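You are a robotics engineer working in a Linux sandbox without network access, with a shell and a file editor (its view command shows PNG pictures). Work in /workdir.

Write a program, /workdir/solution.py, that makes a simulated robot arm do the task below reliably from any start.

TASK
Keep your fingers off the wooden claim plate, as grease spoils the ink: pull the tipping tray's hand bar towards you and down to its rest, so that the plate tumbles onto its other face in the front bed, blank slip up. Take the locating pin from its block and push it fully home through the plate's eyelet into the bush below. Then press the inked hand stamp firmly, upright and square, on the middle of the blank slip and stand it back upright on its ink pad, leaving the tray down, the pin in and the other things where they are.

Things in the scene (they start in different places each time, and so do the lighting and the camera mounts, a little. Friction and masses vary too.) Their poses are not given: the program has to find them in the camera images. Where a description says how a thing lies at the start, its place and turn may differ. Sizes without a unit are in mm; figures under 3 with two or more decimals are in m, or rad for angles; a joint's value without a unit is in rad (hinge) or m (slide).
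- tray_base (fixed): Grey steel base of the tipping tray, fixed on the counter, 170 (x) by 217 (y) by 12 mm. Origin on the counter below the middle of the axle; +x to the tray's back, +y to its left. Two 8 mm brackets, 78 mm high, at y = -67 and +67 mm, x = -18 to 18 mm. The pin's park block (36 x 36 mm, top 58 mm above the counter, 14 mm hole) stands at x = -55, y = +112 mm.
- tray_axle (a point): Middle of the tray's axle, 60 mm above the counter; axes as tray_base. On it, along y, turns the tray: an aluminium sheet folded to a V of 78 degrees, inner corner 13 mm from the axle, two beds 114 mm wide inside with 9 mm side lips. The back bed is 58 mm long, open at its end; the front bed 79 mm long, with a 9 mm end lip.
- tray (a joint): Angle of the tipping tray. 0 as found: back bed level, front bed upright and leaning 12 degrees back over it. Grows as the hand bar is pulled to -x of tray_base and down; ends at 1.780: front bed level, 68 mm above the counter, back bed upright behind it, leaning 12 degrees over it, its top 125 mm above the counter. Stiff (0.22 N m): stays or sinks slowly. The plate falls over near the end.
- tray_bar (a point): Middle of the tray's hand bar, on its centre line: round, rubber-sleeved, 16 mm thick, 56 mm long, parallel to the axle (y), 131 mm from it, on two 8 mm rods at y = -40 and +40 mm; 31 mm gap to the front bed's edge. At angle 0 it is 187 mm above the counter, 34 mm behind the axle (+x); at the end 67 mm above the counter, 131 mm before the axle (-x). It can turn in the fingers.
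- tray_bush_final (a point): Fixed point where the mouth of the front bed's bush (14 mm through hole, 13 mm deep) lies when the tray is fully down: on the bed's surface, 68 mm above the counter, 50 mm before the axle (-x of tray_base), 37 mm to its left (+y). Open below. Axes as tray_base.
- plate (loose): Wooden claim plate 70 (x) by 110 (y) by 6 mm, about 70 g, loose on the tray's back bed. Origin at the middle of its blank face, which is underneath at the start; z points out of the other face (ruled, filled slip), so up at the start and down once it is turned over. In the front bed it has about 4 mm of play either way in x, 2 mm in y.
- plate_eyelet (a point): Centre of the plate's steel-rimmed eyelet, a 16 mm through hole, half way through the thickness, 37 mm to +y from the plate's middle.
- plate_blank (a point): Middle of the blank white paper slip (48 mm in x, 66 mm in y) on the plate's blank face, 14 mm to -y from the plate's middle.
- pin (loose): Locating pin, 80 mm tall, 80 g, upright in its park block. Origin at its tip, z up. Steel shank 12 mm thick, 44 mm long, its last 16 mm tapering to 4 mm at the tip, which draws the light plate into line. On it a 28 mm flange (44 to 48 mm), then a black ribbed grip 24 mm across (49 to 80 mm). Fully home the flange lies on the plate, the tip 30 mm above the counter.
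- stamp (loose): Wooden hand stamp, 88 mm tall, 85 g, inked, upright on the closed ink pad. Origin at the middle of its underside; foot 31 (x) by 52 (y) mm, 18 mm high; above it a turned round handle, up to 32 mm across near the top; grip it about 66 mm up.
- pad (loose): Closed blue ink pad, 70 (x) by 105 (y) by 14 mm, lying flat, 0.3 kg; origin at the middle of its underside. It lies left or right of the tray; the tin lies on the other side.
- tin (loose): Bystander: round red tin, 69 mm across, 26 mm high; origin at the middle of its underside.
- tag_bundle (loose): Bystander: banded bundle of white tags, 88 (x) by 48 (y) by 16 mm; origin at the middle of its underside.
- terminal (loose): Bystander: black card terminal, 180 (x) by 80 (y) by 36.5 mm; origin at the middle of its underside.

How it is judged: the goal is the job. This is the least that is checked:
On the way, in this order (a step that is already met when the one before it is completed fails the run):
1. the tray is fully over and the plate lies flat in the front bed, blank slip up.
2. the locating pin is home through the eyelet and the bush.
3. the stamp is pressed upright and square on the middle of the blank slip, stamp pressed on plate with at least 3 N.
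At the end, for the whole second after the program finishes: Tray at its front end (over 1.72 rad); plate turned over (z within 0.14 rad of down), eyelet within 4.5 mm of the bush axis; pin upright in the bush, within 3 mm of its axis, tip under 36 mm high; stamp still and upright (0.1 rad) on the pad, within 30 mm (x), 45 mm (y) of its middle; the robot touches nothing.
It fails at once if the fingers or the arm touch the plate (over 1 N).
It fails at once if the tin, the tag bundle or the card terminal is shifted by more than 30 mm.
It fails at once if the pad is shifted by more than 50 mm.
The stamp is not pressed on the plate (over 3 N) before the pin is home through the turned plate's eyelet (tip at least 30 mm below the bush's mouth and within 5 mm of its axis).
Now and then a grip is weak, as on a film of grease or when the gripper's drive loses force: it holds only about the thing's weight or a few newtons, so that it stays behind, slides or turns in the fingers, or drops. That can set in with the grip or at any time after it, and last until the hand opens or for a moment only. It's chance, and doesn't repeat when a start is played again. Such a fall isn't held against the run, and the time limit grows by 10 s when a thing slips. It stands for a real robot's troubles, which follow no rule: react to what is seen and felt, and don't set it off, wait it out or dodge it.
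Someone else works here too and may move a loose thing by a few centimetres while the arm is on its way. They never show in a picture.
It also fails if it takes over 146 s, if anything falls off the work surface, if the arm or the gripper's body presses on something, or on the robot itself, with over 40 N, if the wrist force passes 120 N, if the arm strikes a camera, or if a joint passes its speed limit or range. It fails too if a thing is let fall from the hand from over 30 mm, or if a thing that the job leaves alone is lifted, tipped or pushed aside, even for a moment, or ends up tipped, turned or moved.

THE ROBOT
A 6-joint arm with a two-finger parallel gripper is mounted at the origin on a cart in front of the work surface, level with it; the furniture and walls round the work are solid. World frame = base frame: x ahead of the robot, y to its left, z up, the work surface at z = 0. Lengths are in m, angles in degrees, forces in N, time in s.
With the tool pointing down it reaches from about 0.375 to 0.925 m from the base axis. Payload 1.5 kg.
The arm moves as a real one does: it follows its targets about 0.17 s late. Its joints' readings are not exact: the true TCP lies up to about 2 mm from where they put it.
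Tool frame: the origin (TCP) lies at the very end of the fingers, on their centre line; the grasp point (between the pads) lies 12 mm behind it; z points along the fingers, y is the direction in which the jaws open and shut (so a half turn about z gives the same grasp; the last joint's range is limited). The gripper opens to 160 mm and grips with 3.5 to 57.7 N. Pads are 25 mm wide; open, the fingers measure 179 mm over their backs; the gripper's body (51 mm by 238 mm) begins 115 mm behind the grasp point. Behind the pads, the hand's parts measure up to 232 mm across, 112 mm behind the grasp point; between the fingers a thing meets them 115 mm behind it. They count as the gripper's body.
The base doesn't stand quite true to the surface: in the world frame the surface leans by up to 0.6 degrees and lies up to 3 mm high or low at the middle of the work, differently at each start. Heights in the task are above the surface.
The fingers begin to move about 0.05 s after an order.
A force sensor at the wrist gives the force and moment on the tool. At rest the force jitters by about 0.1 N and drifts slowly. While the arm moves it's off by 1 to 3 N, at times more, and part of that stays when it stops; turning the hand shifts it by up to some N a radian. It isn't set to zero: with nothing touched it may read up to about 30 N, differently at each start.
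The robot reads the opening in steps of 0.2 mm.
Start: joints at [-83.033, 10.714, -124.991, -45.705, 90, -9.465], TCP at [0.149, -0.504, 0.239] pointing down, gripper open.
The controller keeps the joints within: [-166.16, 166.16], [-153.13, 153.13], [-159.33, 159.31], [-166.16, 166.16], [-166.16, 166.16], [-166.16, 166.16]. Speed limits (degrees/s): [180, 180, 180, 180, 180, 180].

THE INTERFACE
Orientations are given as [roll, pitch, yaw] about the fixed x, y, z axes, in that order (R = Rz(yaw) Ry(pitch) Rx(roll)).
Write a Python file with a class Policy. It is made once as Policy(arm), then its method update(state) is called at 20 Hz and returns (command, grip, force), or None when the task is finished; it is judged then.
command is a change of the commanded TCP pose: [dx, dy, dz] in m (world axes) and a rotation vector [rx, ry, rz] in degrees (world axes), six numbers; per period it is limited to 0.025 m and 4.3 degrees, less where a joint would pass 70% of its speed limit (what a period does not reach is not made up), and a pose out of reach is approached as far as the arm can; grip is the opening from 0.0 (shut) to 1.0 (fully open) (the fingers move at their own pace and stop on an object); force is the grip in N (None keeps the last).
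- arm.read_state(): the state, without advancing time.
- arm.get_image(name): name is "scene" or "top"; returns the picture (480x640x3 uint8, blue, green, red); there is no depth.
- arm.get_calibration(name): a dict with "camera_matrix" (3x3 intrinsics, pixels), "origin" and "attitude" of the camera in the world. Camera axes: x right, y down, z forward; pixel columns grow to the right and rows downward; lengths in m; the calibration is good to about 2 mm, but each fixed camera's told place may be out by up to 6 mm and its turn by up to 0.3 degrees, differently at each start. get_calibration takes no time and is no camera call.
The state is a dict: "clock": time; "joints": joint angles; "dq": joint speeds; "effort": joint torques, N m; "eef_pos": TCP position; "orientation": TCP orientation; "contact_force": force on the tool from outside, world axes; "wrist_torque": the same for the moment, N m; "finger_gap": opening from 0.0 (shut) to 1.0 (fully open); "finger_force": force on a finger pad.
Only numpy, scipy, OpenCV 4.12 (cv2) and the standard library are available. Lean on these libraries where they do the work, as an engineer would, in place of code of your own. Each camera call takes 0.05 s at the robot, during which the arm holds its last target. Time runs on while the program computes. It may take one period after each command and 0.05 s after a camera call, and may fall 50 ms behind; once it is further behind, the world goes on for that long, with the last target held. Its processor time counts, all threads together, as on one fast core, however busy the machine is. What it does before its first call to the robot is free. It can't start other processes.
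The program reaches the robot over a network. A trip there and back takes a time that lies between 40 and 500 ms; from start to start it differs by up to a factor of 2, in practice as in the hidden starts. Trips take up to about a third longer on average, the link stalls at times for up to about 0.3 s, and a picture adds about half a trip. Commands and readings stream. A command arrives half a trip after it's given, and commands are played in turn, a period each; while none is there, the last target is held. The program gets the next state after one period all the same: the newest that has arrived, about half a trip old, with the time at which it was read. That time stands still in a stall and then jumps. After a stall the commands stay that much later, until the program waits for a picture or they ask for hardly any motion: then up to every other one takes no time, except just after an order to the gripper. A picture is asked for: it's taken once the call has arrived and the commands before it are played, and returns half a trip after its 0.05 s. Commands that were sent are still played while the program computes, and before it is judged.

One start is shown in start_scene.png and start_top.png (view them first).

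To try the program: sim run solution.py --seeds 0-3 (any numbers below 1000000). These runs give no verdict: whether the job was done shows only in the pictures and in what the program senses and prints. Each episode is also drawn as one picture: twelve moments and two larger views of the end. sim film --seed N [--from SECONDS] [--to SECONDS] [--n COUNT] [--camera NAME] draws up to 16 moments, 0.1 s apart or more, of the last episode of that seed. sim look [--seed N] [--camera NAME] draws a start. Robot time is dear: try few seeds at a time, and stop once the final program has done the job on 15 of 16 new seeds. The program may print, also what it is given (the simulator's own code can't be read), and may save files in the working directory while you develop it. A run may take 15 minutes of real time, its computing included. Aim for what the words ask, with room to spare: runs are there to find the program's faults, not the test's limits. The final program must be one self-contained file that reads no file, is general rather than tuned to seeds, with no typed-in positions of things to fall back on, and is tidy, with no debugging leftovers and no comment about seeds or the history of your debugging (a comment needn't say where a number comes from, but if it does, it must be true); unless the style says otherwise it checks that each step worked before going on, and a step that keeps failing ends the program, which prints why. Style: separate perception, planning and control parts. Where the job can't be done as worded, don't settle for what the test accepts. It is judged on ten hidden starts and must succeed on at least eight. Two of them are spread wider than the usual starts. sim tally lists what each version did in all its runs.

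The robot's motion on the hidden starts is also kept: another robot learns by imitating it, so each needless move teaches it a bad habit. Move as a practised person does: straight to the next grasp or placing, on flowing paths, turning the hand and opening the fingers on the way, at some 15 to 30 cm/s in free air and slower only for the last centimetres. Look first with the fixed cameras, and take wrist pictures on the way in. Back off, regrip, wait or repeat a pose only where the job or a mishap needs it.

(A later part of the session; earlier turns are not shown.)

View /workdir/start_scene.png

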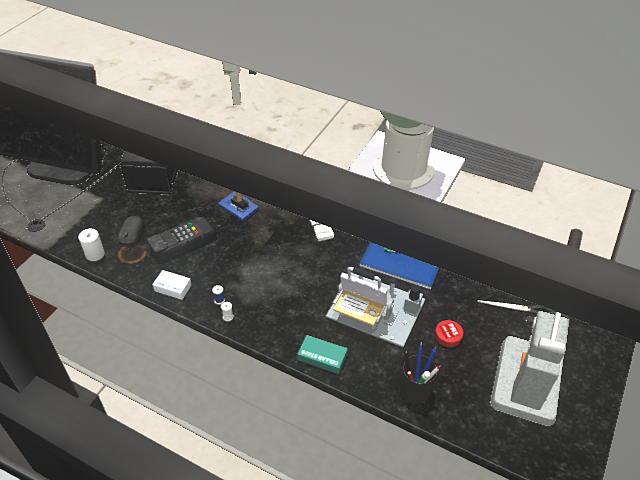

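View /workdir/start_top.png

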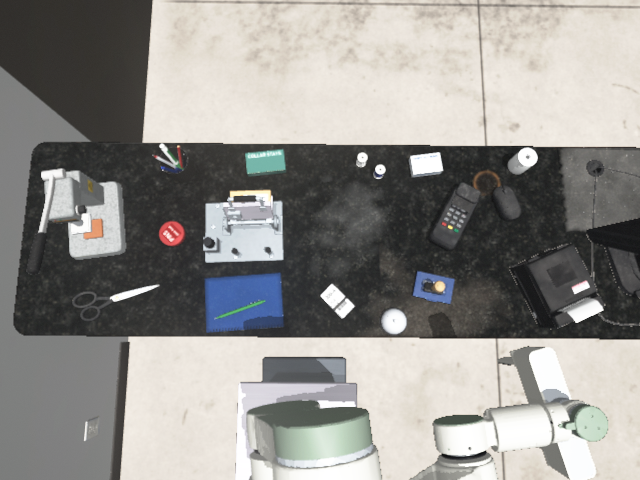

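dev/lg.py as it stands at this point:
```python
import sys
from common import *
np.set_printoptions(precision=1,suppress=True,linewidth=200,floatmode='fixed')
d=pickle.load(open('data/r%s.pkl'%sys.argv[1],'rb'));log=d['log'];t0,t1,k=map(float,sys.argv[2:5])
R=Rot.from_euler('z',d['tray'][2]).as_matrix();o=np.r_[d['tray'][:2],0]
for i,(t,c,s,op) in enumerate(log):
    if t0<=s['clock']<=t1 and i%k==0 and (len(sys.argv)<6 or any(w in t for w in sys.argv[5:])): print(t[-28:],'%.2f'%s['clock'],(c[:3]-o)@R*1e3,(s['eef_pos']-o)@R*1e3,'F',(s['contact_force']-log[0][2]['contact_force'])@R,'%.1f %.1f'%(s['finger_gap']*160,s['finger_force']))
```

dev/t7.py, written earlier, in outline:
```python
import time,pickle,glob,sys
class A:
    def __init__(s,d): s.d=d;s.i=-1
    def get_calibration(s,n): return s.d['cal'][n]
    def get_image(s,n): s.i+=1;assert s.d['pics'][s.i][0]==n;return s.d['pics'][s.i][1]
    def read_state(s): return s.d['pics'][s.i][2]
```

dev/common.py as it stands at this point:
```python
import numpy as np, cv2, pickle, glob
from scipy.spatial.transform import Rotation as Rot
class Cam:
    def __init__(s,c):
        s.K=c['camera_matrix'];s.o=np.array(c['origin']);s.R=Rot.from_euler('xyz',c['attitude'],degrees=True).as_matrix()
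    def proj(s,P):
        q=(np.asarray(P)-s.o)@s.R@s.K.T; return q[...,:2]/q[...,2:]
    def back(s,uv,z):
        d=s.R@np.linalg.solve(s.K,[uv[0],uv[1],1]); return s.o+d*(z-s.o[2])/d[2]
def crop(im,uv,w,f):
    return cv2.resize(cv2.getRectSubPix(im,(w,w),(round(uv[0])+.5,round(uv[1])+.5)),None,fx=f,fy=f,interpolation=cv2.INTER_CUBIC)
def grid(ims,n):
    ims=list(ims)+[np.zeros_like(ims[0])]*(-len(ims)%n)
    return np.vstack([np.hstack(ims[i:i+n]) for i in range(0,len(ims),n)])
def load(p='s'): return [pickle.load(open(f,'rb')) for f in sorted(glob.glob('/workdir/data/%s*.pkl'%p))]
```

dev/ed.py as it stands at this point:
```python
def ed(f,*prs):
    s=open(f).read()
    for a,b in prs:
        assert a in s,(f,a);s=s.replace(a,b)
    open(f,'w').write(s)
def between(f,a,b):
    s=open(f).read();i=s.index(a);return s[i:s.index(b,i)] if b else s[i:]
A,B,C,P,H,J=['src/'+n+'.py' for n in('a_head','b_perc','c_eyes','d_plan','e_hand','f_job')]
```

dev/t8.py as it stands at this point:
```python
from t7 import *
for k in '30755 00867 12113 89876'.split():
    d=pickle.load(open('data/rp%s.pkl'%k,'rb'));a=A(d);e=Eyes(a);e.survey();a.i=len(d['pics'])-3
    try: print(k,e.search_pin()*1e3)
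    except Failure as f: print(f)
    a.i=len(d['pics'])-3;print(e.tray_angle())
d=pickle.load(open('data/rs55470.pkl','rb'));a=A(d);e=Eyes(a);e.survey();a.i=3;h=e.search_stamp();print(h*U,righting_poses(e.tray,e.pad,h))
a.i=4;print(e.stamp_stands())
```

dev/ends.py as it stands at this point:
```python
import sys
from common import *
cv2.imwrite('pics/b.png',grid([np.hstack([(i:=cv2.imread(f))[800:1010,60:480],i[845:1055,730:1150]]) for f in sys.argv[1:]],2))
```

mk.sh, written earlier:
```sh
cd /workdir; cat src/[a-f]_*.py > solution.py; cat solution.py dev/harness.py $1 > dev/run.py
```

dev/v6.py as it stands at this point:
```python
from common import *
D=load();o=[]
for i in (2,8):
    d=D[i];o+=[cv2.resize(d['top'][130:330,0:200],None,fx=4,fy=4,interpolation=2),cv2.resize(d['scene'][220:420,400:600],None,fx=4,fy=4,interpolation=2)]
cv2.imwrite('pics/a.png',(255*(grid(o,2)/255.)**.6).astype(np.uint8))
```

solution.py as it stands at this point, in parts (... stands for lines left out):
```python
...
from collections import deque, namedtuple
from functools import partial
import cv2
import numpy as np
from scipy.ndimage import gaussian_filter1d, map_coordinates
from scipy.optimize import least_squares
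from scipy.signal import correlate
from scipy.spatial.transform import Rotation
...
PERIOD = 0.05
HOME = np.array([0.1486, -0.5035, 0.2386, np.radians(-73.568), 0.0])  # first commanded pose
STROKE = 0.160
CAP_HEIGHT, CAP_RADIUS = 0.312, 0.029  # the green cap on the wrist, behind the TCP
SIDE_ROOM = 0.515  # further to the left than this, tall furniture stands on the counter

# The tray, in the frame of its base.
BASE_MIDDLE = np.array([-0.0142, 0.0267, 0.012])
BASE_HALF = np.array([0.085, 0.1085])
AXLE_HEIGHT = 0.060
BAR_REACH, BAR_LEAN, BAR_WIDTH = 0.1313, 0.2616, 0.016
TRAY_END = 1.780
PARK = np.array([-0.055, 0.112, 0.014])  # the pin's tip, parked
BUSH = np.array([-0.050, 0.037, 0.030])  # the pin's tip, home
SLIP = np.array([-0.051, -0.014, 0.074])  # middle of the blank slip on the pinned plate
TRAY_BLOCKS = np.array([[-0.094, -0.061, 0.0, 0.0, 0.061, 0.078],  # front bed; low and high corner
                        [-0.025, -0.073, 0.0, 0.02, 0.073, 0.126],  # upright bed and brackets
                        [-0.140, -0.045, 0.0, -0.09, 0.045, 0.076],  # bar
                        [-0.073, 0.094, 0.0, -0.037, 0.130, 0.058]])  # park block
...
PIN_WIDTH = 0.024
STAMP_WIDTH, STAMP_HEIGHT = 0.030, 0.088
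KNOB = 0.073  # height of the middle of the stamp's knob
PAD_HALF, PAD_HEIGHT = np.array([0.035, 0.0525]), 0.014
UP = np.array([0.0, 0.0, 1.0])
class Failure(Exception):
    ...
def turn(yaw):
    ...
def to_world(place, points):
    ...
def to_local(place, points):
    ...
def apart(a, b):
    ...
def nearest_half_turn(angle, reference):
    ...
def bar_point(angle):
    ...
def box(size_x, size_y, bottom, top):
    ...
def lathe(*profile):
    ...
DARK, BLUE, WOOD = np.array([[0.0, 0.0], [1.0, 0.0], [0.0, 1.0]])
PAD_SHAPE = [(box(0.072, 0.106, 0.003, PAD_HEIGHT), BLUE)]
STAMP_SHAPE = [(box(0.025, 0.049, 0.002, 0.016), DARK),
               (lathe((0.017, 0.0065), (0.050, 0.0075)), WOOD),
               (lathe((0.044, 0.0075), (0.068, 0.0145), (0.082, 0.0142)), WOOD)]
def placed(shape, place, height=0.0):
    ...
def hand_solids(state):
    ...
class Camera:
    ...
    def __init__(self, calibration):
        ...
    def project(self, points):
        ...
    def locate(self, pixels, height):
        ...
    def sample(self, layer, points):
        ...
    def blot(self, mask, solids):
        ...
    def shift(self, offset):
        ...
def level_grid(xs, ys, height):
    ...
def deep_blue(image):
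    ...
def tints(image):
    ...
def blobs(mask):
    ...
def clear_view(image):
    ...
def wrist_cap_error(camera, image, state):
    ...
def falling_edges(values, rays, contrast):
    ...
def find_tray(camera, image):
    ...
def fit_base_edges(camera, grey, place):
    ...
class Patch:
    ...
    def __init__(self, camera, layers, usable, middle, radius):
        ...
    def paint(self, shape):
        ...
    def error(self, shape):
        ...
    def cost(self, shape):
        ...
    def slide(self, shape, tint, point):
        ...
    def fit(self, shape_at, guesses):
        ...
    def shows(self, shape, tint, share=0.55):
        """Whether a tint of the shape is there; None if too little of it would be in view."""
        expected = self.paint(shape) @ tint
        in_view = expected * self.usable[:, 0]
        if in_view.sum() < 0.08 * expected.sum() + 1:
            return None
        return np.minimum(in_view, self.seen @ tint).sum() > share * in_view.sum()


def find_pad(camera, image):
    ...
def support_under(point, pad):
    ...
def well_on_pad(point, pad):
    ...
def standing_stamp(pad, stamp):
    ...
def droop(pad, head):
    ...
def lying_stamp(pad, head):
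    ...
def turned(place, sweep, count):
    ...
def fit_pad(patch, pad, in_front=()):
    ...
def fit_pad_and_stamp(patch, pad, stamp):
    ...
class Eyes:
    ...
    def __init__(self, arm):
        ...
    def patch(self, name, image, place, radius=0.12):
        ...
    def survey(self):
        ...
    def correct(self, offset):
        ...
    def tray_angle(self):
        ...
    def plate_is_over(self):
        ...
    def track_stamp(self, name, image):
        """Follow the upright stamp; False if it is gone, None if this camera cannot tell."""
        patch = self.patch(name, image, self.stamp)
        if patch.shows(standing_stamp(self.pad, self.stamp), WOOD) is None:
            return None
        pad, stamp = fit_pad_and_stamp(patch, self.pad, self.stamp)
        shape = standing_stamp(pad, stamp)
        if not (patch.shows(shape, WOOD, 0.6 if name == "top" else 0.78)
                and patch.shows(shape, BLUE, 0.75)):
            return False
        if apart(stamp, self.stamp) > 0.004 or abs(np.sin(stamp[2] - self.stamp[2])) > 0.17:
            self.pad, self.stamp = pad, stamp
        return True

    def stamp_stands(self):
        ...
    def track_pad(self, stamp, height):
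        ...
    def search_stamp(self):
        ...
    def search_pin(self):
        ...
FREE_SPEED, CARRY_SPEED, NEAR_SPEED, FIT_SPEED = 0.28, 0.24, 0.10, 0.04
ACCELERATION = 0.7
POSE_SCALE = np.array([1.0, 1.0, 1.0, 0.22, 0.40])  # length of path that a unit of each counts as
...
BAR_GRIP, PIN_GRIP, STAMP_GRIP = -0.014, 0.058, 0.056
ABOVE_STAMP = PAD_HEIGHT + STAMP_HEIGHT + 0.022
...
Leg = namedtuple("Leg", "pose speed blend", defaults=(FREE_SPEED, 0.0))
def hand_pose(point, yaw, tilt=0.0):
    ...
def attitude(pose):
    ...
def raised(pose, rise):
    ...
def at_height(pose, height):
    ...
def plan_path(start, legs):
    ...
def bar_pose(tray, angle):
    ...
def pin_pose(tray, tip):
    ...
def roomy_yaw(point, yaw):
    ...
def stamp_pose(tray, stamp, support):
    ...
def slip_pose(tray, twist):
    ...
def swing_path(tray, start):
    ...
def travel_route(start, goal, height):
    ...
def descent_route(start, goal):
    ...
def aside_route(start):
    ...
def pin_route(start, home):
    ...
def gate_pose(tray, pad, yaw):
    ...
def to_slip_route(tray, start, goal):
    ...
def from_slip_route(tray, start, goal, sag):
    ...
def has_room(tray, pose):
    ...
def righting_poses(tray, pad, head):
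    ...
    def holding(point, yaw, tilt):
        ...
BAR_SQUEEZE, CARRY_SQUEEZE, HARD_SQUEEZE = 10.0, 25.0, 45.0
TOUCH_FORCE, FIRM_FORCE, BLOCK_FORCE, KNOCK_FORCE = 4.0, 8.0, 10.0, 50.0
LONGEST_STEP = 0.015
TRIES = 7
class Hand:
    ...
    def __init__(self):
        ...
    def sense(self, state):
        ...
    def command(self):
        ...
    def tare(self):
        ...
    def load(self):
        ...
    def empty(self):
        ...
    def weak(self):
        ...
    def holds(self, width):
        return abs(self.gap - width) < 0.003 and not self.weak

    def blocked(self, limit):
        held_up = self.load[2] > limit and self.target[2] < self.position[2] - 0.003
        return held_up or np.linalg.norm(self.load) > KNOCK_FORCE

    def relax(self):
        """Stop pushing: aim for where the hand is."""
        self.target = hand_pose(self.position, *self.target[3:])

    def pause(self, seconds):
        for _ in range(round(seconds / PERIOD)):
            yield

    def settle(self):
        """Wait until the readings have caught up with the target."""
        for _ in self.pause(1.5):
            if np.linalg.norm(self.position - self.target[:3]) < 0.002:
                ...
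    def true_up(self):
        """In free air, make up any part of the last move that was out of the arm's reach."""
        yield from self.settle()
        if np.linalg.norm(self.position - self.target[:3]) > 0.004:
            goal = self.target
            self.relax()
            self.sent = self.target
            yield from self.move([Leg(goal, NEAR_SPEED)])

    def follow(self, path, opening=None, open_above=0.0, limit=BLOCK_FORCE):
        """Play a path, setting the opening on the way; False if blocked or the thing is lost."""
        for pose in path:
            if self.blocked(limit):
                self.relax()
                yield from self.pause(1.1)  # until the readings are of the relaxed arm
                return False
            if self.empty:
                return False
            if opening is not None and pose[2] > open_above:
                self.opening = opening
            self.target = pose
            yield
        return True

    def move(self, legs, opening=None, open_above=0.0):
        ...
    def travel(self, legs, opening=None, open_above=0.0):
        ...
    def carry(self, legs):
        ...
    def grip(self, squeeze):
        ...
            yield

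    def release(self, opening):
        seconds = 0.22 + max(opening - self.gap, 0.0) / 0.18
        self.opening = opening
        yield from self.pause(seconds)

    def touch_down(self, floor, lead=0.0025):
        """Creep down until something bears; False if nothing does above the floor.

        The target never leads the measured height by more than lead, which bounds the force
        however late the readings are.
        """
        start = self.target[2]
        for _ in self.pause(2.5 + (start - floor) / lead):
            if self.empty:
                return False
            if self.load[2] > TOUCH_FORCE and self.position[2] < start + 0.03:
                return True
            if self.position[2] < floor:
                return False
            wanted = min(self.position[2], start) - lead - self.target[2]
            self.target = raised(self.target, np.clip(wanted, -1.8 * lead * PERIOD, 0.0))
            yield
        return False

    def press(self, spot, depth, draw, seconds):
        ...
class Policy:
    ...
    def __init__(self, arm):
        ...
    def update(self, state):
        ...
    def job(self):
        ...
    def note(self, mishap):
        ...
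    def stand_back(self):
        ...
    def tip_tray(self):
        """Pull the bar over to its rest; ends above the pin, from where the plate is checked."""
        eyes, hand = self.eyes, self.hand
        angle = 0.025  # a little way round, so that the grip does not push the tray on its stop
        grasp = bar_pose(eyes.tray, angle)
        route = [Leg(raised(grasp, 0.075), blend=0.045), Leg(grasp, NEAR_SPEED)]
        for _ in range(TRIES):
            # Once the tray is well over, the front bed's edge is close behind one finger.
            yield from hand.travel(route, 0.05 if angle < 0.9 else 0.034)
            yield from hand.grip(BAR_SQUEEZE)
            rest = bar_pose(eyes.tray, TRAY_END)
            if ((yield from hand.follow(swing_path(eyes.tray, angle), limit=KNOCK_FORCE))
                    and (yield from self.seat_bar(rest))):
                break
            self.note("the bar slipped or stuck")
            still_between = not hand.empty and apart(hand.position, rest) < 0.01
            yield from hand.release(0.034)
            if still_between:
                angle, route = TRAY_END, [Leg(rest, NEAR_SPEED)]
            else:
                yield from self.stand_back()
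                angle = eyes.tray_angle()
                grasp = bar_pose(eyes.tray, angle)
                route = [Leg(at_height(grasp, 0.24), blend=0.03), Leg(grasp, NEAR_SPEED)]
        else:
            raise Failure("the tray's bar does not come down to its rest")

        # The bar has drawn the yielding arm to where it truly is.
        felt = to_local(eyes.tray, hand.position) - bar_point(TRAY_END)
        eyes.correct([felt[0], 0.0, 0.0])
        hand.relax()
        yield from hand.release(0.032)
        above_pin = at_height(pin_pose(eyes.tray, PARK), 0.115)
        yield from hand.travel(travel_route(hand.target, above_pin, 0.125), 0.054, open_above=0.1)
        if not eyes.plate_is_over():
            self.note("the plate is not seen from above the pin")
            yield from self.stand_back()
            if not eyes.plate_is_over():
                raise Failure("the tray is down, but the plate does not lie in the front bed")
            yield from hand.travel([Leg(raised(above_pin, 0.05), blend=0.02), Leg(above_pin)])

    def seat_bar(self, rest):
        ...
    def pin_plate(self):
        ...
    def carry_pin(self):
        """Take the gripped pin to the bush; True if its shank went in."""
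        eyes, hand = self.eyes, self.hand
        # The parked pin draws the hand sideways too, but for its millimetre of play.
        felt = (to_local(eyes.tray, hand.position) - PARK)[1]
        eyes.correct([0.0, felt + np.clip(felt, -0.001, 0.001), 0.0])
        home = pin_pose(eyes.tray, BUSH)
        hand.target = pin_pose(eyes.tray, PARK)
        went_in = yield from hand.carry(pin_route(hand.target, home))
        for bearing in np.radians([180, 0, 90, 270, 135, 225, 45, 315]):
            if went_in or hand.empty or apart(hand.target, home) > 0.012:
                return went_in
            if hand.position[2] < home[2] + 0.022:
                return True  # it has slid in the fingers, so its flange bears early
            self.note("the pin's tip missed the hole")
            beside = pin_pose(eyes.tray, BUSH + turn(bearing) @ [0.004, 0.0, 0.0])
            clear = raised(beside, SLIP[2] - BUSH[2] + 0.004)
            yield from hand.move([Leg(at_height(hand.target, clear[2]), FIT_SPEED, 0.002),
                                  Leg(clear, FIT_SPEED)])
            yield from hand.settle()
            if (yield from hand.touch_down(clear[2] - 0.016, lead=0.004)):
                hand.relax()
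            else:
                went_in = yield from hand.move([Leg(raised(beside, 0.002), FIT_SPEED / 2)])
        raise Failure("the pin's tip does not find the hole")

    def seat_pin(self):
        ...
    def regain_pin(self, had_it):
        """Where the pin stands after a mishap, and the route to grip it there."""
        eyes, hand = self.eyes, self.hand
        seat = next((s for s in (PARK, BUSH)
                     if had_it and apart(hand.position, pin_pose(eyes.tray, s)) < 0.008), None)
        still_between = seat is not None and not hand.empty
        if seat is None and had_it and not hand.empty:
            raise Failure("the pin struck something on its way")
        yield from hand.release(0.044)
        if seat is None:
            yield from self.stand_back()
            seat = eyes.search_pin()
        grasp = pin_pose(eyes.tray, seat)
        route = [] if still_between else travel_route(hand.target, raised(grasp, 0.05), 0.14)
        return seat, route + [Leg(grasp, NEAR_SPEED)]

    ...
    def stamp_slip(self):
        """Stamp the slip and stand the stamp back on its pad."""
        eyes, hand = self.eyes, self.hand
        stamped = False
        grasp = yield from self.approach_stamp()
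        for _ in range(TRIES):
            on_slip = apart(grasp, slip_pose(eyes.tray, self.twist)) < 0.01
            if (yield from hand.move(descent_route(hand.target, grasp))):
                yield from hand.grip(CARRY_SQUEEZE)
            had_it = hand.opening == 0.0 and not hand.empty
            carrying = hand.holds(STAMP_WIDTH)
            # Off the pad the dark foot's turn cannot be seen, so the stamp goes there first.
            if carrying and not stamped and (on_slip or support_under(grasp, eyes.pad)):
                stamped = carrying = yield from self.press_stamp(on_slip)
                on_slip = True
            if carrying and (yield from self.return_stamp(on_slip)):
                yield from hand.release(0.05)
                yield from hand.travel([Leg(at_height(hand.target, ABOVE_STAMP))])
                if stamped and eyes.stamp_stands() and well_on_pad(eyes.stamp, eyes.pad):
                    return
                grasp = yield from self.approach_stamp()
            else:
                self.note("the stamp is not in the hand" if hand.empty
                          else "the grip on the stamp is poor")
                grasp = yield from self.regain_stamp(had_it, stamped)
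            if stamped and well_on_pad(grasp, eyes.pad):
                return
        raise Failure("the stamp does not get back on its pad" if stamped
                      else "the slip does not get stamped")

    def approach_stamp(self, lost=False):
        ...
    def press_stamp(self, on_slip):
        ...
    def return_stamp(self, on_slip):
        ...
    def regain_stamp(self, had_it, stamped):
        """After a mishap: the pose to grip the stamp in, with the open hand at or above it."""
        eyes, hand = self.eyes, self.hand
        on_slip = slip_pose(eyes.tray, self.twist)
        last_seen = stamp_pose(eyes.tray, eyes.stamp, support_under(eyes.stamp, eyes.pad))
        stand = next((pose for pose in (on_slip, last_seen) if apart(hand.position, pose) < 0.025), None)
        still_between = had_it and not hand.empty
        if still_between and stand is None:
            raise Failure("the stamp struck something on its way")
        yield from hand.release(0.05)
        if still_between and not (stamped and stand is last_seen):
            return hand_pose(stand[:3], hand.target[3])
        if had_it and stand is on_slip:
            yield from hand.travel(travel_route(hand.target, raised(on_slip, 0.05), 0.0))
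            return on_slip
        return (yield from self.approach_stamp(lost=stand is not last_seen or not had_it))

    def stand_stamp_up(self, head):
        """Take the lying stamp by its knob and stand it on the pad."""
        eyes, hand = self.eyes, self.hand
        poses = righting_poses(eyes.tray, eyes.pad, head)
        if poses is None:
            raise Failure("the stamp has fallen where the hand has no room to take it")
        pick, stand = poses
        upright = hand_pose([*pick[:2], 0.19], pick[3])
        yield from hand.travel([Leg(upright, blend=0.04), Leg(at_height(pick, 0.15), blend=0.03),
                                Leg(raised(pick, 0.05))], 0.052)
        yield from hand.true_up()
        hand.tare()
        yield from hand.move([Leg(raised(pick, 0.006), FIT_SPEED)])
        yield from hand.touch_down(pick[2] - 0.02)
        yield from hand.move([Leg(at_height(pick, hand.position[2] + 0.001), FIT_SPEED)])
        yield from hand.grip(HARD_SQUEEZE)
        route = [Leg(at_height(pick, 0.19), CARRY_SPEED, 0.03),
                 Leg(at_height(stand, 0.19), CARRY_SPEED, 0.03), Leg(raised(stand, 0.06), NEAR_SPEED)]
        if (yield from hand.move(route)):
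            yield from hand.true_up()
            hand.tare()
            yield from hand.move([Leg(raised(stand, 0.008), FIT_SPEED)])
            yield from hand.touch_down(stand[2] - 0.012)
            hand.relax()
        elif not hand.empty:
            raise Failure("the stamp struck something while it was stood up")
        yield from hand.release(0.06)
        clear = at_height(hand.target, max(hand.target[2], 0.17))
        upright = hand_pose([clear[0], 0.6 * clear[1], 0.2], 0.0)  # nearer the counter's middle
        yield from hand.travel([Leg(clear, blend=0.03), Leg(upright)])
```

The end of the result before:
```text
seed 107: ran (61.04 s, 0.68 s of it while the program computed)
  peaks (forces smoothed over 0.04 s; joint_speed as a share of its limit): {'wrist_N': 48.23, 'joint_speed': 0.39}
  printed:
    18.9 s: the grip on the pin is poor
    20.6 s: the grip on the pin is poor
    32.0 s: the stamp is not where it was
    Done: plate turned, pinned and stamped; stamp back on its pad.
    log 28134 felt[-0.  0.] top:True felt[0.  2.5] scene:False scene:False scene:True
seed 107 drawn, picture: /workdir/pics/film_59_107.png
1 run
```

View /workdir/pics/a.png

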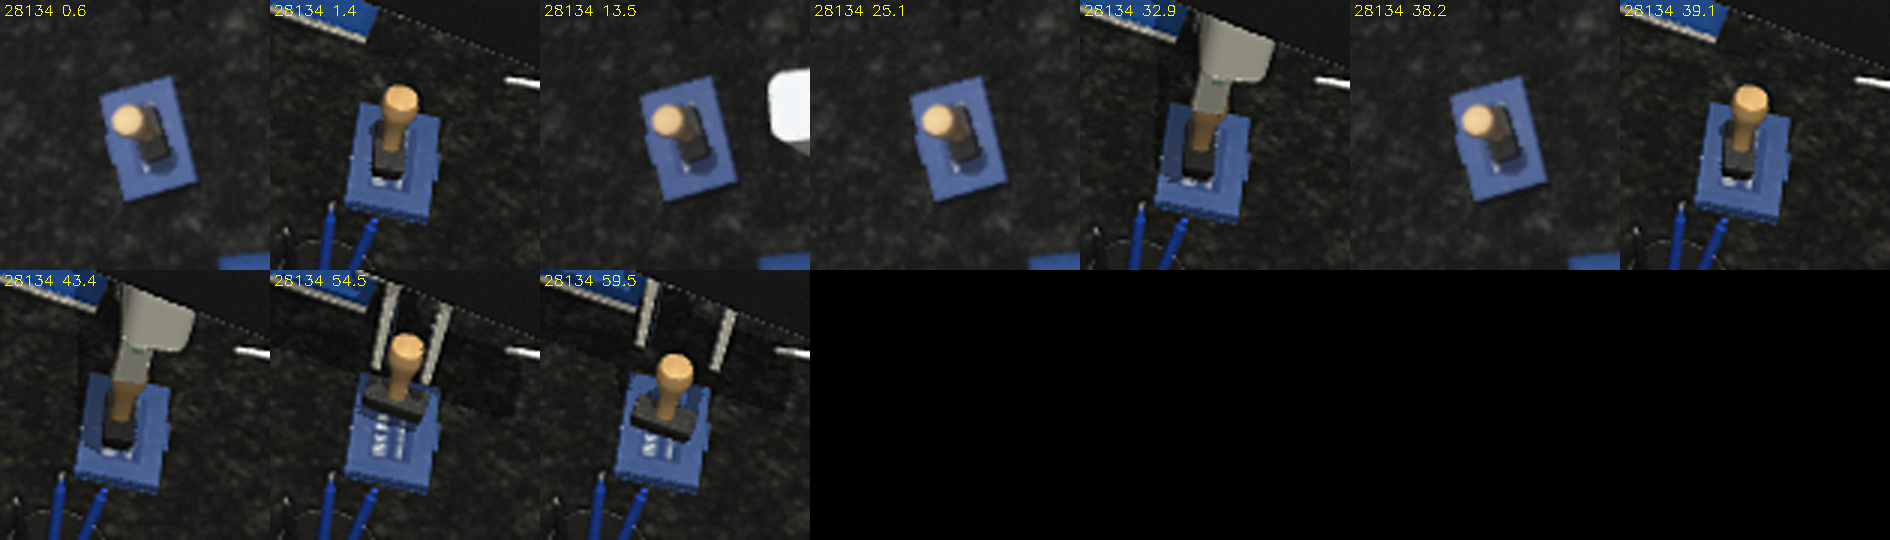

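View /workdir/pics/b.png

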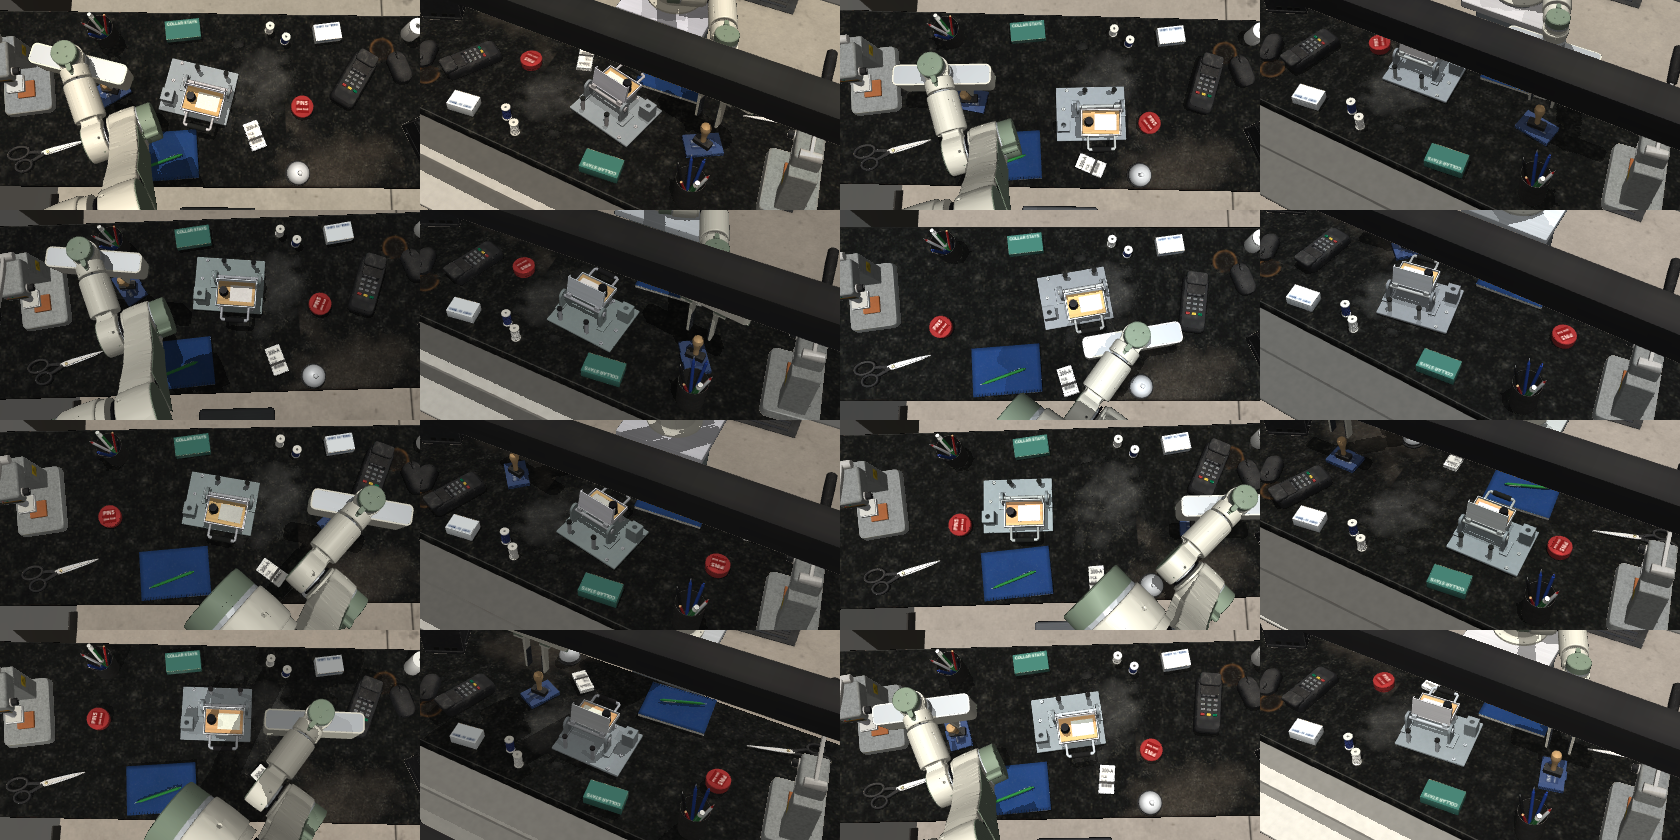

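```bash
cd /workdir; python3 dev/lg.py 28134 15 23 3; cat > dev/t10.py <<'E'
from t7 import *
from common import crop,grid
d=pickle.load(open('data/r28134.pkl','rb'));a=A(d);e=Eyes(a);e.survey();e.correct([0,.0025,0]);o=[]
for i in(4,7):
    a.i=i;im=d['pics'][i][1];st=d['pics'][i][2];print(st['eef_pos']*1e3,e.stamp*U,share(e,'scene',im))
    p=e.patch('scene',im,e.stamp);pad,s=fit_pad_and_stamp(p,e.pad,e.stamp);print((pad-e.pad)*U,(s-e.stamp)*U,e.track_stamp('scene',im))
    m=e.scene.blot(e.usable['scene'],hand_solids(st));j=im.copy();j[m==0,2]=255;o.append(crop(j,e.scene.project(np.r_[s[:2],.06]),80,5))
cv2.imwrite('pics/a.png',grid(o,2))
E
python3 dev/t10.py
```

View /workdir/pics/a.png

```text
pin_plate/grip 15.08 [-55.0 109.5  72.0] [-54.3 111.0  72.8] F [0.9 4.8 1.9] 22.7 25.0
plate/carry_pin/carry/follow 15.23 [-55.0 112.0  76.2] [-54.2 111.0  72.7] F [0.6 5.9 3.3] 22.7 25.0
plate/carry_pin/carry/follow 15.38 [-55.0 112.0  93.8] [-54.2 111.0  72.7] F [0.2 7.1 5.6] 22.7 25.0
plate/carry_pin/carry/follow 15.53 [-55.0 112.0 117.7] [-54.2 111.0  72.7] F [0.1 7.0 6.0] 22.7 25.0
plate/carry_pin/carry/follow 15.68 [-54.9 109.8 141.3] [-54.2 111.0  72.7] F [0.0 7.1 5.9] 22.7 25.0
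plate/carry_pin/carry/follow 15.84 [-53.8  93.5 156.4] [-54.3 111.1  72.7] F [1.9 5.7 3.1] 22.7 25.0
plate/carry_pin/carry/follow 15.98 [-52.2  69.8 158.0] [-56.4 111.7  76.0] F [ 5.5  3.7 -5.6] 22.7 25.0
plate/carry_pin/carry/follow 16.13 [-50.7  47.4 156.3] [-56.6 111.4  93.5] F [ 3.0  3.4 -2.9] 22.7 25.0
plate/carry_pin/carry/follow 16.27 [-50.1  38.3 147.9] [-57.1 110.0 113.9] F [ 1.1  0.1 -1.5] 22.7 18.7
plate/carry_pin/carry/follow 16.43 [-50.0  37.1 141.9] [-56.6 107.9 138.6] F [-0.8  4.1 -0.2] 22.3 25.0
plate/carry_pin/carry/follow 16.58 [-50.0  37.0 138.5] [-54.6  92.0 154.9] F [1.2 2.7 0.9] 22.1 25.0
plate/carry_pin/carry/follow 16.73 [-50.0  37.0 135.5] [-53.5  69.4 156.8] F [ 0.6  2.6 -0.7] 22.1 25.0
plate/carry_pin/carry/follow 16.88 [-50.0  37.0 132.5] [-51.5  48.3 154.7] F [1.6 0.2 0.0] 22.1 25.0
plate/carry_pin/carry/follow 17.03 [-50.0  37.0 129.5] [-50.8  39.3 147.0] F [ 0.8  1.7 -1.1] 22.1 25.0
plate/carry_pin/carry/follow 17.18 [-50.0  37.0 126.5] [-50.3  37.7 141.6] F [ 0.7  1.9 -0.6] 22.1 25.0
plate/carry_pin/carry/follow 17.32 [-50.0  37.0 123.5] [-50.0  37.5 138.6] F [ 0.7  1.8 -0.7] 22.1 25.0
plate/carry_pin/carry/follow 17.48 [-50.0  37.0 120.4] [-49.9  37.3 135.8] F [ 0.9  1.5 -0.5] 22.1 25.0
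plate/carry_pin/carry/follow 17.62 [-50.0  37.0 115.6] [-50.0  37.1 132.7] F [ 0.8  1.6 -0.8] 22.1 25.0
plate/carry_pin/carry/follow 17.77 [-50.0  37.0 109.6] [-50.0  37.0 129.7] F [ 1.0  1.4 -1.0] 22.1 25.0
plate/carry_pin/carry/follow 17.93 [-50.0  37.0 103.6] [-50.0  36.9 126.5] F [ 1.0  1.7 -1.3] 22.1 25.0
plate/carry_pin/carry/follow 18.08 [-50.0  37.0  97.6] [-50.0  36.9 123.5] F [ 1.1  1.9 -0.9] 22.1 25.0
plate/carry_pin/carry/follow 18.22 [-50.0  37.0  92.0] [-49.9  36.9 120.7] F [ 0.9  1.6 -0.8] 22.1 25.0
plate/carry_pin/carry/follow 18.38 [-50.0  37.0  90.0] [-49.9  36.9 115.5] F [ 1.3  2.0 -0.9] 22.1 25.0
in_plate/seat_pin/touch_down 18.52 [-50.0  37.0  89.3] [-50.1  37.0 109.7] F [ 1.2  1.8 -1.2] 22.1 25.0
in_plate/seat_pin/touch_down 18.68 [-50.0  37.0  88.6] [-50.0  36.9 103.4] F [ 0.8  2.3 -0.6] 22.1 25.0
pin_plate/seat_pin/press 18.83 [-50.0  37.0  94.2] [-46.8  36.6 100.6] F [-6.9  5.3 25.2] 22.1 25.0
ate/regain_pin/release/pause 18.98 [-50.0  37.0 100.4] [-41.8  35.8 100.2] F [-9.3  6.8 40.7] 22.3 25.3
ate/regain_pin/release/pause 19.13 [-50.0  37.0 100.4] [-40.1  35.5  99.6] F [-9.7  7.0 44.4] 22.3 25.5
pin_plate/move/follow 19.28 [-50.0  37.0 100.0] [-39.5  35.4  99.4] F [-10.1   7.0  46.7] 22.3 25.6
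pin_plate/move/follow 19.43 [-50.0  37.0  93.0] [-39.1  35.4  99.2] F [-7.5  7.2 43.8] 22.3 25.5
pin_plate/move/follow/pause 19.56 [-39.8  35.5  99.2] [-45.0  35.7  97.2] F [2.4 1.5 1.2] 24.7 0.0
pin_plate/move/follow/pause 19.73 [-39.8  35.5  99.2] [-49.2  36.6  99.7] F [0.9 1.3 0.4] 43.0 0.0
pin_plate/move/follow/pause 19.89 [-39.8  35.5  99.2] [-50.3  36.9  99.8] F [ 1.0  1.3 -0.1] 44.0 0.0
pin_plate/move/follow/pause 20.03 [-39.8  35.5  99.2] [-50.1  36.9  99.4] F [0.7 1.7 0.4] 44.0 0.0
pin_plate/move/follow/pause 20.18 [-39.8  35.5  99.2] [-47.7  36.2  95.4] F [-0.3  1.5 -1.7] 44.0 0.0
pin_plate/move/follow/pause 20.33 [-39.8  35.5  99.2] [-42.1  34.9  97.6] F [-7.4  2.5  3.9] 44.0 4.3
pin_plate/move/follow/pause 20.49 [-39.8  35.5  99.2] [-42.2  34.9  97.6] F [-7.3  2.2  4.8] 44.0 4.1
ate/regain_pin/release/pause 20.64 [-39.8  35.5  99.2] [-42.2  34.9  97.6] F [-7.7  2.3  4.8] 44.0 4.3
tand_back/travel/move/follow 20.78 [-39.8  35.5  99.6] [-42.1  34.9  97.6] F [-7.7  2.3  5.2] 44.0 4.4
tand_back/travel/move/follow 20.93 [-39.8  35.5 107.7] [-42.2  34.9  97.6] F [-7.7  2.4  5.1] 44.0 4.4
tand_back/travel/move/follow 21.06 [-39.8  35.5 131.3] [-42.2  34.9  97.6] F [-7.7  2.2  5.2] 44.0 4.4
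tand_back/travel/move/follow 21.24 [-39.9  35.3 169.2] [-42.1  34.9  97.6] F [-7.8  2.2  5.2] 44.0 4.4
tand_back/travel/move/follow 21.38 [-49.3  19.5 200.1] [-42.2  34.9  97.6] F [-7.8  2.2  5.3] 44.0 4.4
tand_back/travel/move/follow 21.52 [-70.5 -16.0 205.0] [-42.5  35.0  98.0] F [-2.9  1.6 -1.7] 44.0 1.9
tand_back/travel/move/follow 21.68 [-91.9 -51.9 208.4] [-42.5  35.2 106.1] F [-1.7  0.9 -3.8] 44.0 1.2
tand_back/travel/move/follow 21.82 [-113.3  -87.9  211.9] [-41.2  35.6 128.1] F [ 1.4  2.5 -2.3] 44.0 0.0
tand_back/travel/move/follow 21.99 [-134.7 -123.8  215.4] [-39.5  34.4 171.7] F [ 2.2  2.8 -2.4] 44.0 0.0
tand_back/travel/move/follow 22.13 [-156.1 -159.8  218.9] [-46.8  17.0 200.3] F [1.5 2.6 2.1] 44.0 0.0
tand_back/travel/move/follow 22.27 [-177.6 -195.8  222.3] [-66.5 -13.6 207.1] F [ 0.2  1.4 -1.6] 44.0 0.0
tand_back/travel/move/follow 22.43 [-199.0 -231.7  225.8] [-88.3 -49.1 210.5] F [1.4 3.0 1.7] 44.0 0.0
tand_back/travel/move/follow 22.59 [-220.4 -267.7  229.3] [-112.1  -89.2  214.5] F [ 2.1  2.9 -0.0] 44.0 0.0
tand_back/travel/move/follow 22.73 [-241.8 -303.6  232.8] [-132.3 -123.2  217.8] F [ 1.6  1.3 -1.0] 44.0 0.0
tand_back/travel/move/follow 22.88 [-262.7 -338.7  236.2] [-154.5 -158.6  220.4] F [ 1.0  1.8 -0.3] 44.0 0.0
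[546.7 322.7 124.1] [546.8 323.7 109.3] [95.8 66.9]
[ 0.3 -0.  -0.4] [ 0.2  0.1 -1.3] False
[546.6 322.8 124.1] [546.8 323.7 109.3] [95.7 59.4]
[ 0.3 -0.  -0.4] [ 0.4  0.3 -1. ] False
```

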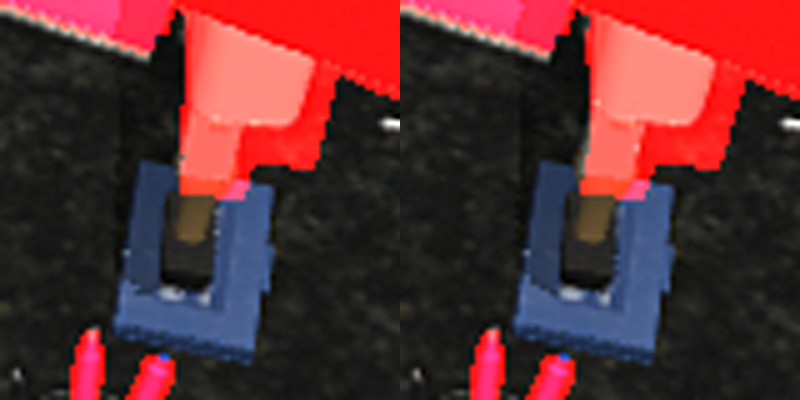

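```bash
cd /workdir; PYTHONPATH=dev python3 - <<'E'
from ed import *
ed(A,('BAR_REACH, BAR_LEAN, BAR_WIDTH = 0.1313, 0.2616, 0.016','BAR_REACH, BAR_LEAN = 0.1313, 0.2616  # the bar from the axle, and from the vertical at angle 0'))
ed(B,('        return np.minimum(in_view, self.seen @ tint).sum()','        found = 2 * self.seen @ tint  # half a tint, as in shade, counts in full\n        return np.minimum(in_view, found).sum()'))
ed(C,('0.6 if name == "top" else 0.78','0.7 if name == "top" else 0.8'))
ed(H,(between(H,'    def relax','    def pause'),'''    def relax(self):
        """Stop pushing: aim for the hand's height, and for its place if that is far behind."""
        near = apart(self.target, self.position) < 0.012
        place = (self.target if near else self.position)[:2]
        self.target = hand_pose([*place, self.position[2]], *self.target[3:])

'''),('''            self.relax()
            self.sent = self.target
''','''            self.target = self.sent = hand_pose(self.position, *goal[3:])
'''),('    def touch_down','''    def let_go(self, opening):
        """Release after a mishap, and wait for readings that are of the freed hand."""
        self.opening = opening
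        for _ in self.pause(2.0):
            if self.gap > opening - 0.003:
                break
            yield
        yield from self.pause(0.1)

    def touch_down'''))
ed(J,('''        hand.relax()
        yield from hand.release(0.032)''','''        hand.target = at_height(bar_pose(eyes.tray, TRAY_END), hand.position[2])
        yield from hand.release(0.032)'''),('hand.release(0.034)','hand.let_go(0.034)'),('hand.release(0.044)','hand.let_go(0.044)'),('hand.release(0.06)','hand.let_go(0.06)'),
('''hand.release(0.05)
        if still_between''','''hand.let_go(0.05)
        if still_between'''))
E
sh dev/mk.sh; export OPENBLAS_NUM_THREADS=1; python3 dev/t10.py; python3 dev/t8.py | tail -2; sim run solution.py --seeds 200-207 | grep -v drawn
```

```text
[546.7 322.7 124.1] [546.8 323.7 109.3] [95.8 66.9]
[ 0.3 -0.  -0.4] [ 0.2  0.1 -1.3] True
[546.6 322.8 124.1] [546.8 323.7 109.3] [95.7 59.4]
[ 0.3 -0.  -0.4] [ 0.4  0.3 -1. ] True
[564.8 446.1 327.5] (array([ 0.6,  0.4,  0. , -0.6,  0.7]), array([ 0.5,  0.4,  0.1,  2.2, -0.9]))
False
seed 200: ran (41.64 s, 0.68 s of it while the program computed)
  peaks (forces smoothed over 0.04 s; joint_speed as a share of its limit): {'wrist_N': 27.49, 'joint_speed': 0.33}
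  printed:
    20.3 s: the grip on the pin is poor
    Done: plate turned, pinned and stamped; stamp back on its pad.
seed 201: ran (40.05 s, 0.5 s of it while the program computed)
  peaks (forces smoothed over 0.04 s; joint_speed as a share of its limit): {'wrist_N': 19.44, 'joint_speed': 0.32}
  printed:
    14.7 s: the grip on the pin is poor
    Done: plate turned, pinned and stamped; stamp back on its pad.
seed 202: ran (35.45 s, 0.59 s of it while the program computed)
  peaks (forces smoothed over 0.04 s; joint_speed as a share of its limit): {'wrist_N': 29.07, 'joint_speed': 0.45}
  printed:
    Done: plate turned, pinned and stamped; stamp back on its pad.
seed 203: ran (39.27 s, 0.58 s of it while the program computed)
  peaks (forces smoothed over 0.04 s; joint_speed as a share of its limit): {'wrist_N': 25.07, 'joint_speed': 0.39}
  printed:
    18.6 s: the grip on the pin is poor
    Done: plate turned, pinned and stamped; stamp back on its pad.
seed 204: ran (36.11 s, 0.58 s of it while the program computed)
  peaks (forces smoothed over 0.04 s; joint_speed as a share of its limit): {'wrist_N': 27.32, 'joint_speed': 0.33}
  printed:
    Done: plate turned, pinned and stamped; stamp back on its pad.
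seed 205: ran (38.98 s, 0.48 s of it while the program computed)
  peaks (forces smoothed over 0.04 s; joint_speed as a share of its limit): {'wrist_N': 27.01, 'joint_speed': 0.34}
  printed:
    Done: plate turned, pinned and stamped; stamp back on its pad.
seed 206: ran (38.13 s, 0.57 s of it while the program computed)
  peaks (forces smoothed over 0.04 s; joint_speed as a share of its limit): {'wrist_N': 23.25, 'joint_speed': 0.33}
  printed:
    Done: plate turned, pinned and stamped; stamp back on its pad.
seed 207: ran (39.65 s, 0.45 s of it while the program computed)
  peaks (forces smoothed over 0.04 s; joint_speed as a share of its limit): {'wrist_N': 27.99, 'joint_speed': 0.32}
  printed:
    Done: plate turned, pinned and stamped; stamp back on its pad.
8 run
```

```bash
cd /workdir; sim run solution.py --seeds 208-215 | grep -v drawn; python3 dev/ends.py $(for s in $(seq 200 215); do ls pics/film_*_$s.png; done); sim tally | tail -8; grep -n -i -E "seed|open\(|pickle|debug" solution.py
```

View /workdir/pics/b.png

```text
seed 208: ran (37.28 s, 0.51 s of it while the program computed)
  peaks (forces smoothed over 0.04 s; joint_speed as a share of its limit): {'wrist_N': 24.63, 'joint_speed': 0.34}
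  printed:
    Done: plate turned, pinned and stamped; stamp back on its pad.
seed 209: ran (39.39 s, 0.56 s of it while the program computed)
  peaks (forces smoothed over 0.04 s; joint_speed as a share of its limit): {'wrist_N': 22.15, 'joint_speed': 0.34}
  printed:
    Done: plate turned, pinned and stamped; stamp back on its pad.
seed 210: ran (36.96 s, 0.6 s of it while the program computed)
  peaks (forces smoothed over 0.04 s; joint_speed as a share of its limit): {'wrist_N': 23.76, 'joint_speed': 0.39}
  printed:
    Done: plate turned, pinned and stamped; stamp back on its pad.
seed 211: ran (40.31 s, 0.39 s of it while the program computed)
  peaks (forces smoothed over 0.04 s; joint_speed as a share of its limit): {'wrist_N': 26.27, 'joint_speed': 0.32}
  printed:
    Done: plate turned, pinned and stamped; stamp back on its pad.
seed 212: ran (34.94 s, 0.53 s of it while the program computed)
  peaks (forces smoothed over 0.04 s; joint_speed as a share of its limit): {'wrist_N': 25.72, 'joint_speed': 0.32}
  printed:
    Done: plate turned, pinned and stamped; stamp back on its pad.
seed 213: ran (36.63 s, 0.55 s of it while the program computed)
  peaks (forces smoothed over 0.04 s; joint_speed as a share of its limit): {'wrist_N': 26.07, 'joint_speed': 0.34}
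  printed:
    Done: plate turned, pinned and stamped; stamp back on its pad.
seed 214: ran (36.82 s, 0.47 s of it while the program computed)
  peaks (forces smoothed over 0.04 s; joint_speed as a share of its limit): {'wrist_N': 29.09, 'joint_speed': 0.32}
  printed:
    Done: plate turned, pinned and stamped; stamp back on its pad.
seed 215: ran (38.08 s, 0.57 s of it while the program computed)
  peaks (forces smoothed over 0.04 s; joint_speed as a share of its limit): {'wrist_N': 23.94, 'joint_speed': 0.32}
  printed:
    Done: plate turned, pinned and stamped; stamp back on its pad.
8 run
version 6, dev/run.py: 4 runs, on seeds 16-19; peak wrist force 44 N, highest fall 58 mm, largest shift of a thing to be left alone 1 mm
version 7, dev/run.py: 3 runs, on seeds 17-19; peak wrist force 31 N, highest fall 73 mm, largest shift of a thing to be left alone 0 mm
version 8, dev/run.py: 5 runs, on seeds 12-15,19; peak wrist force 109 N, highest fall 87 mm, largest shift of a thing to be left alone 2 mm
version 9, dev/run.py: 3 runs, on seeds 15,17,19; peak wrist force 29 N, highest fall 58 mm, largest shift of a thing to be left alone 0 mm
version 10, dev/run.py: 4 runs, on seeds 20-23; peak wrist force 29 N, highest fall 11 mm, largest shift of a thing to be left alone 0 mm
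version 11, solution.py: 8 runs, on seeds 100-107; peak wrist force 31 N, highest fall 11 mm, largest shift of a thing to be left alone 0 mm
version 12, dev/run.py: 1 runs, on seeds 107; peak wrist force 48 N, highest fall 12 mm, largest shift of a thing to be left alone 0 mm
version 13, solution.py as it stands: 16 runs, on seeds 200-215; peak wrist force 29 N, highest fall 12 mm, largest shift of a thing to be left alone 0 mm
```

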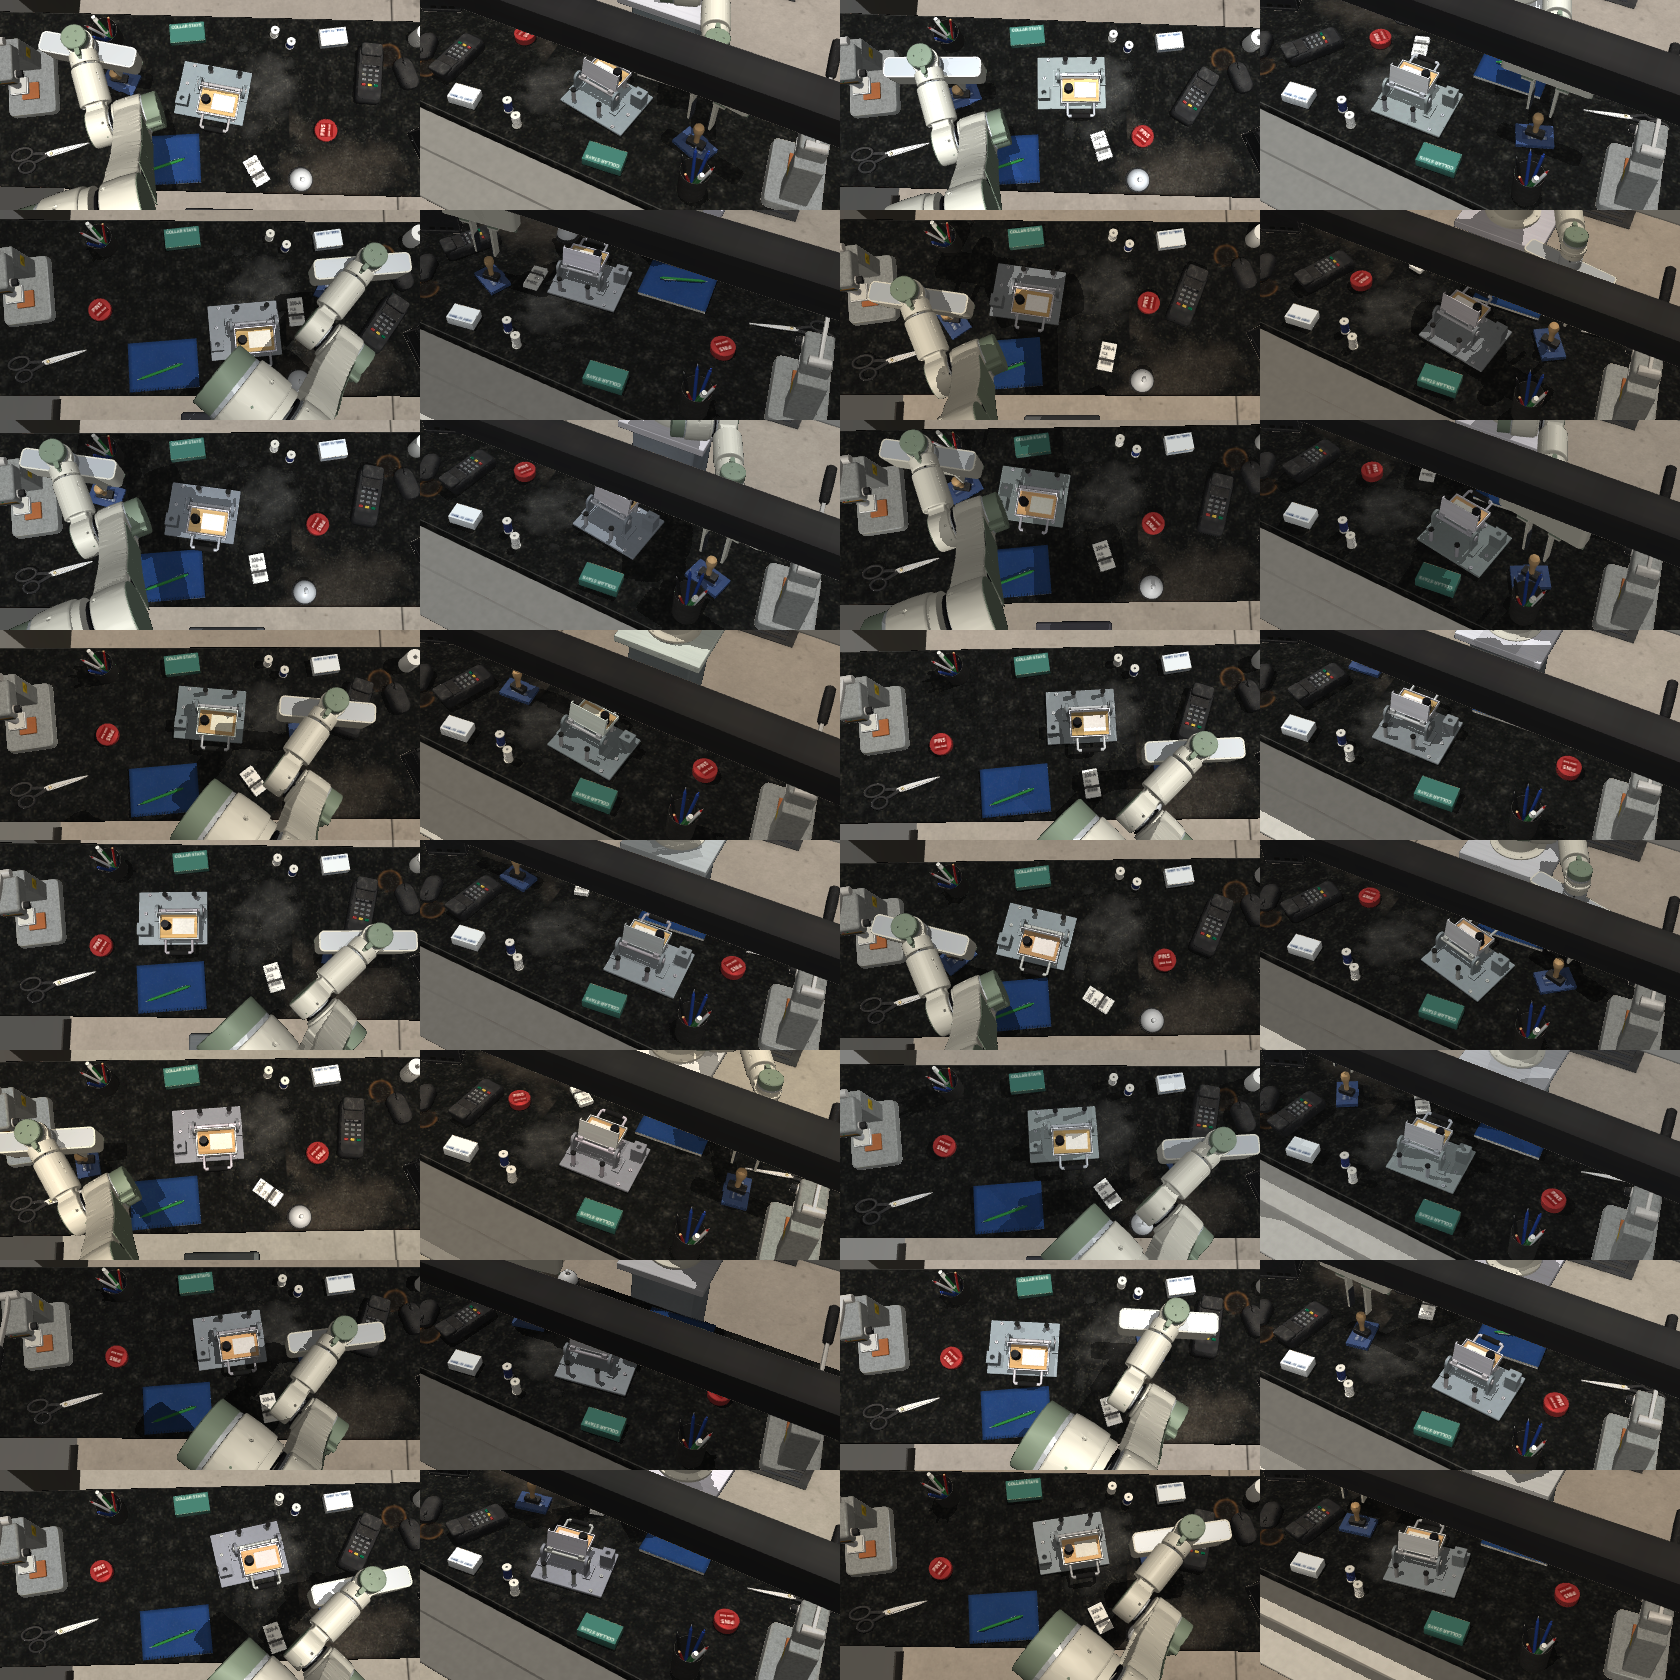

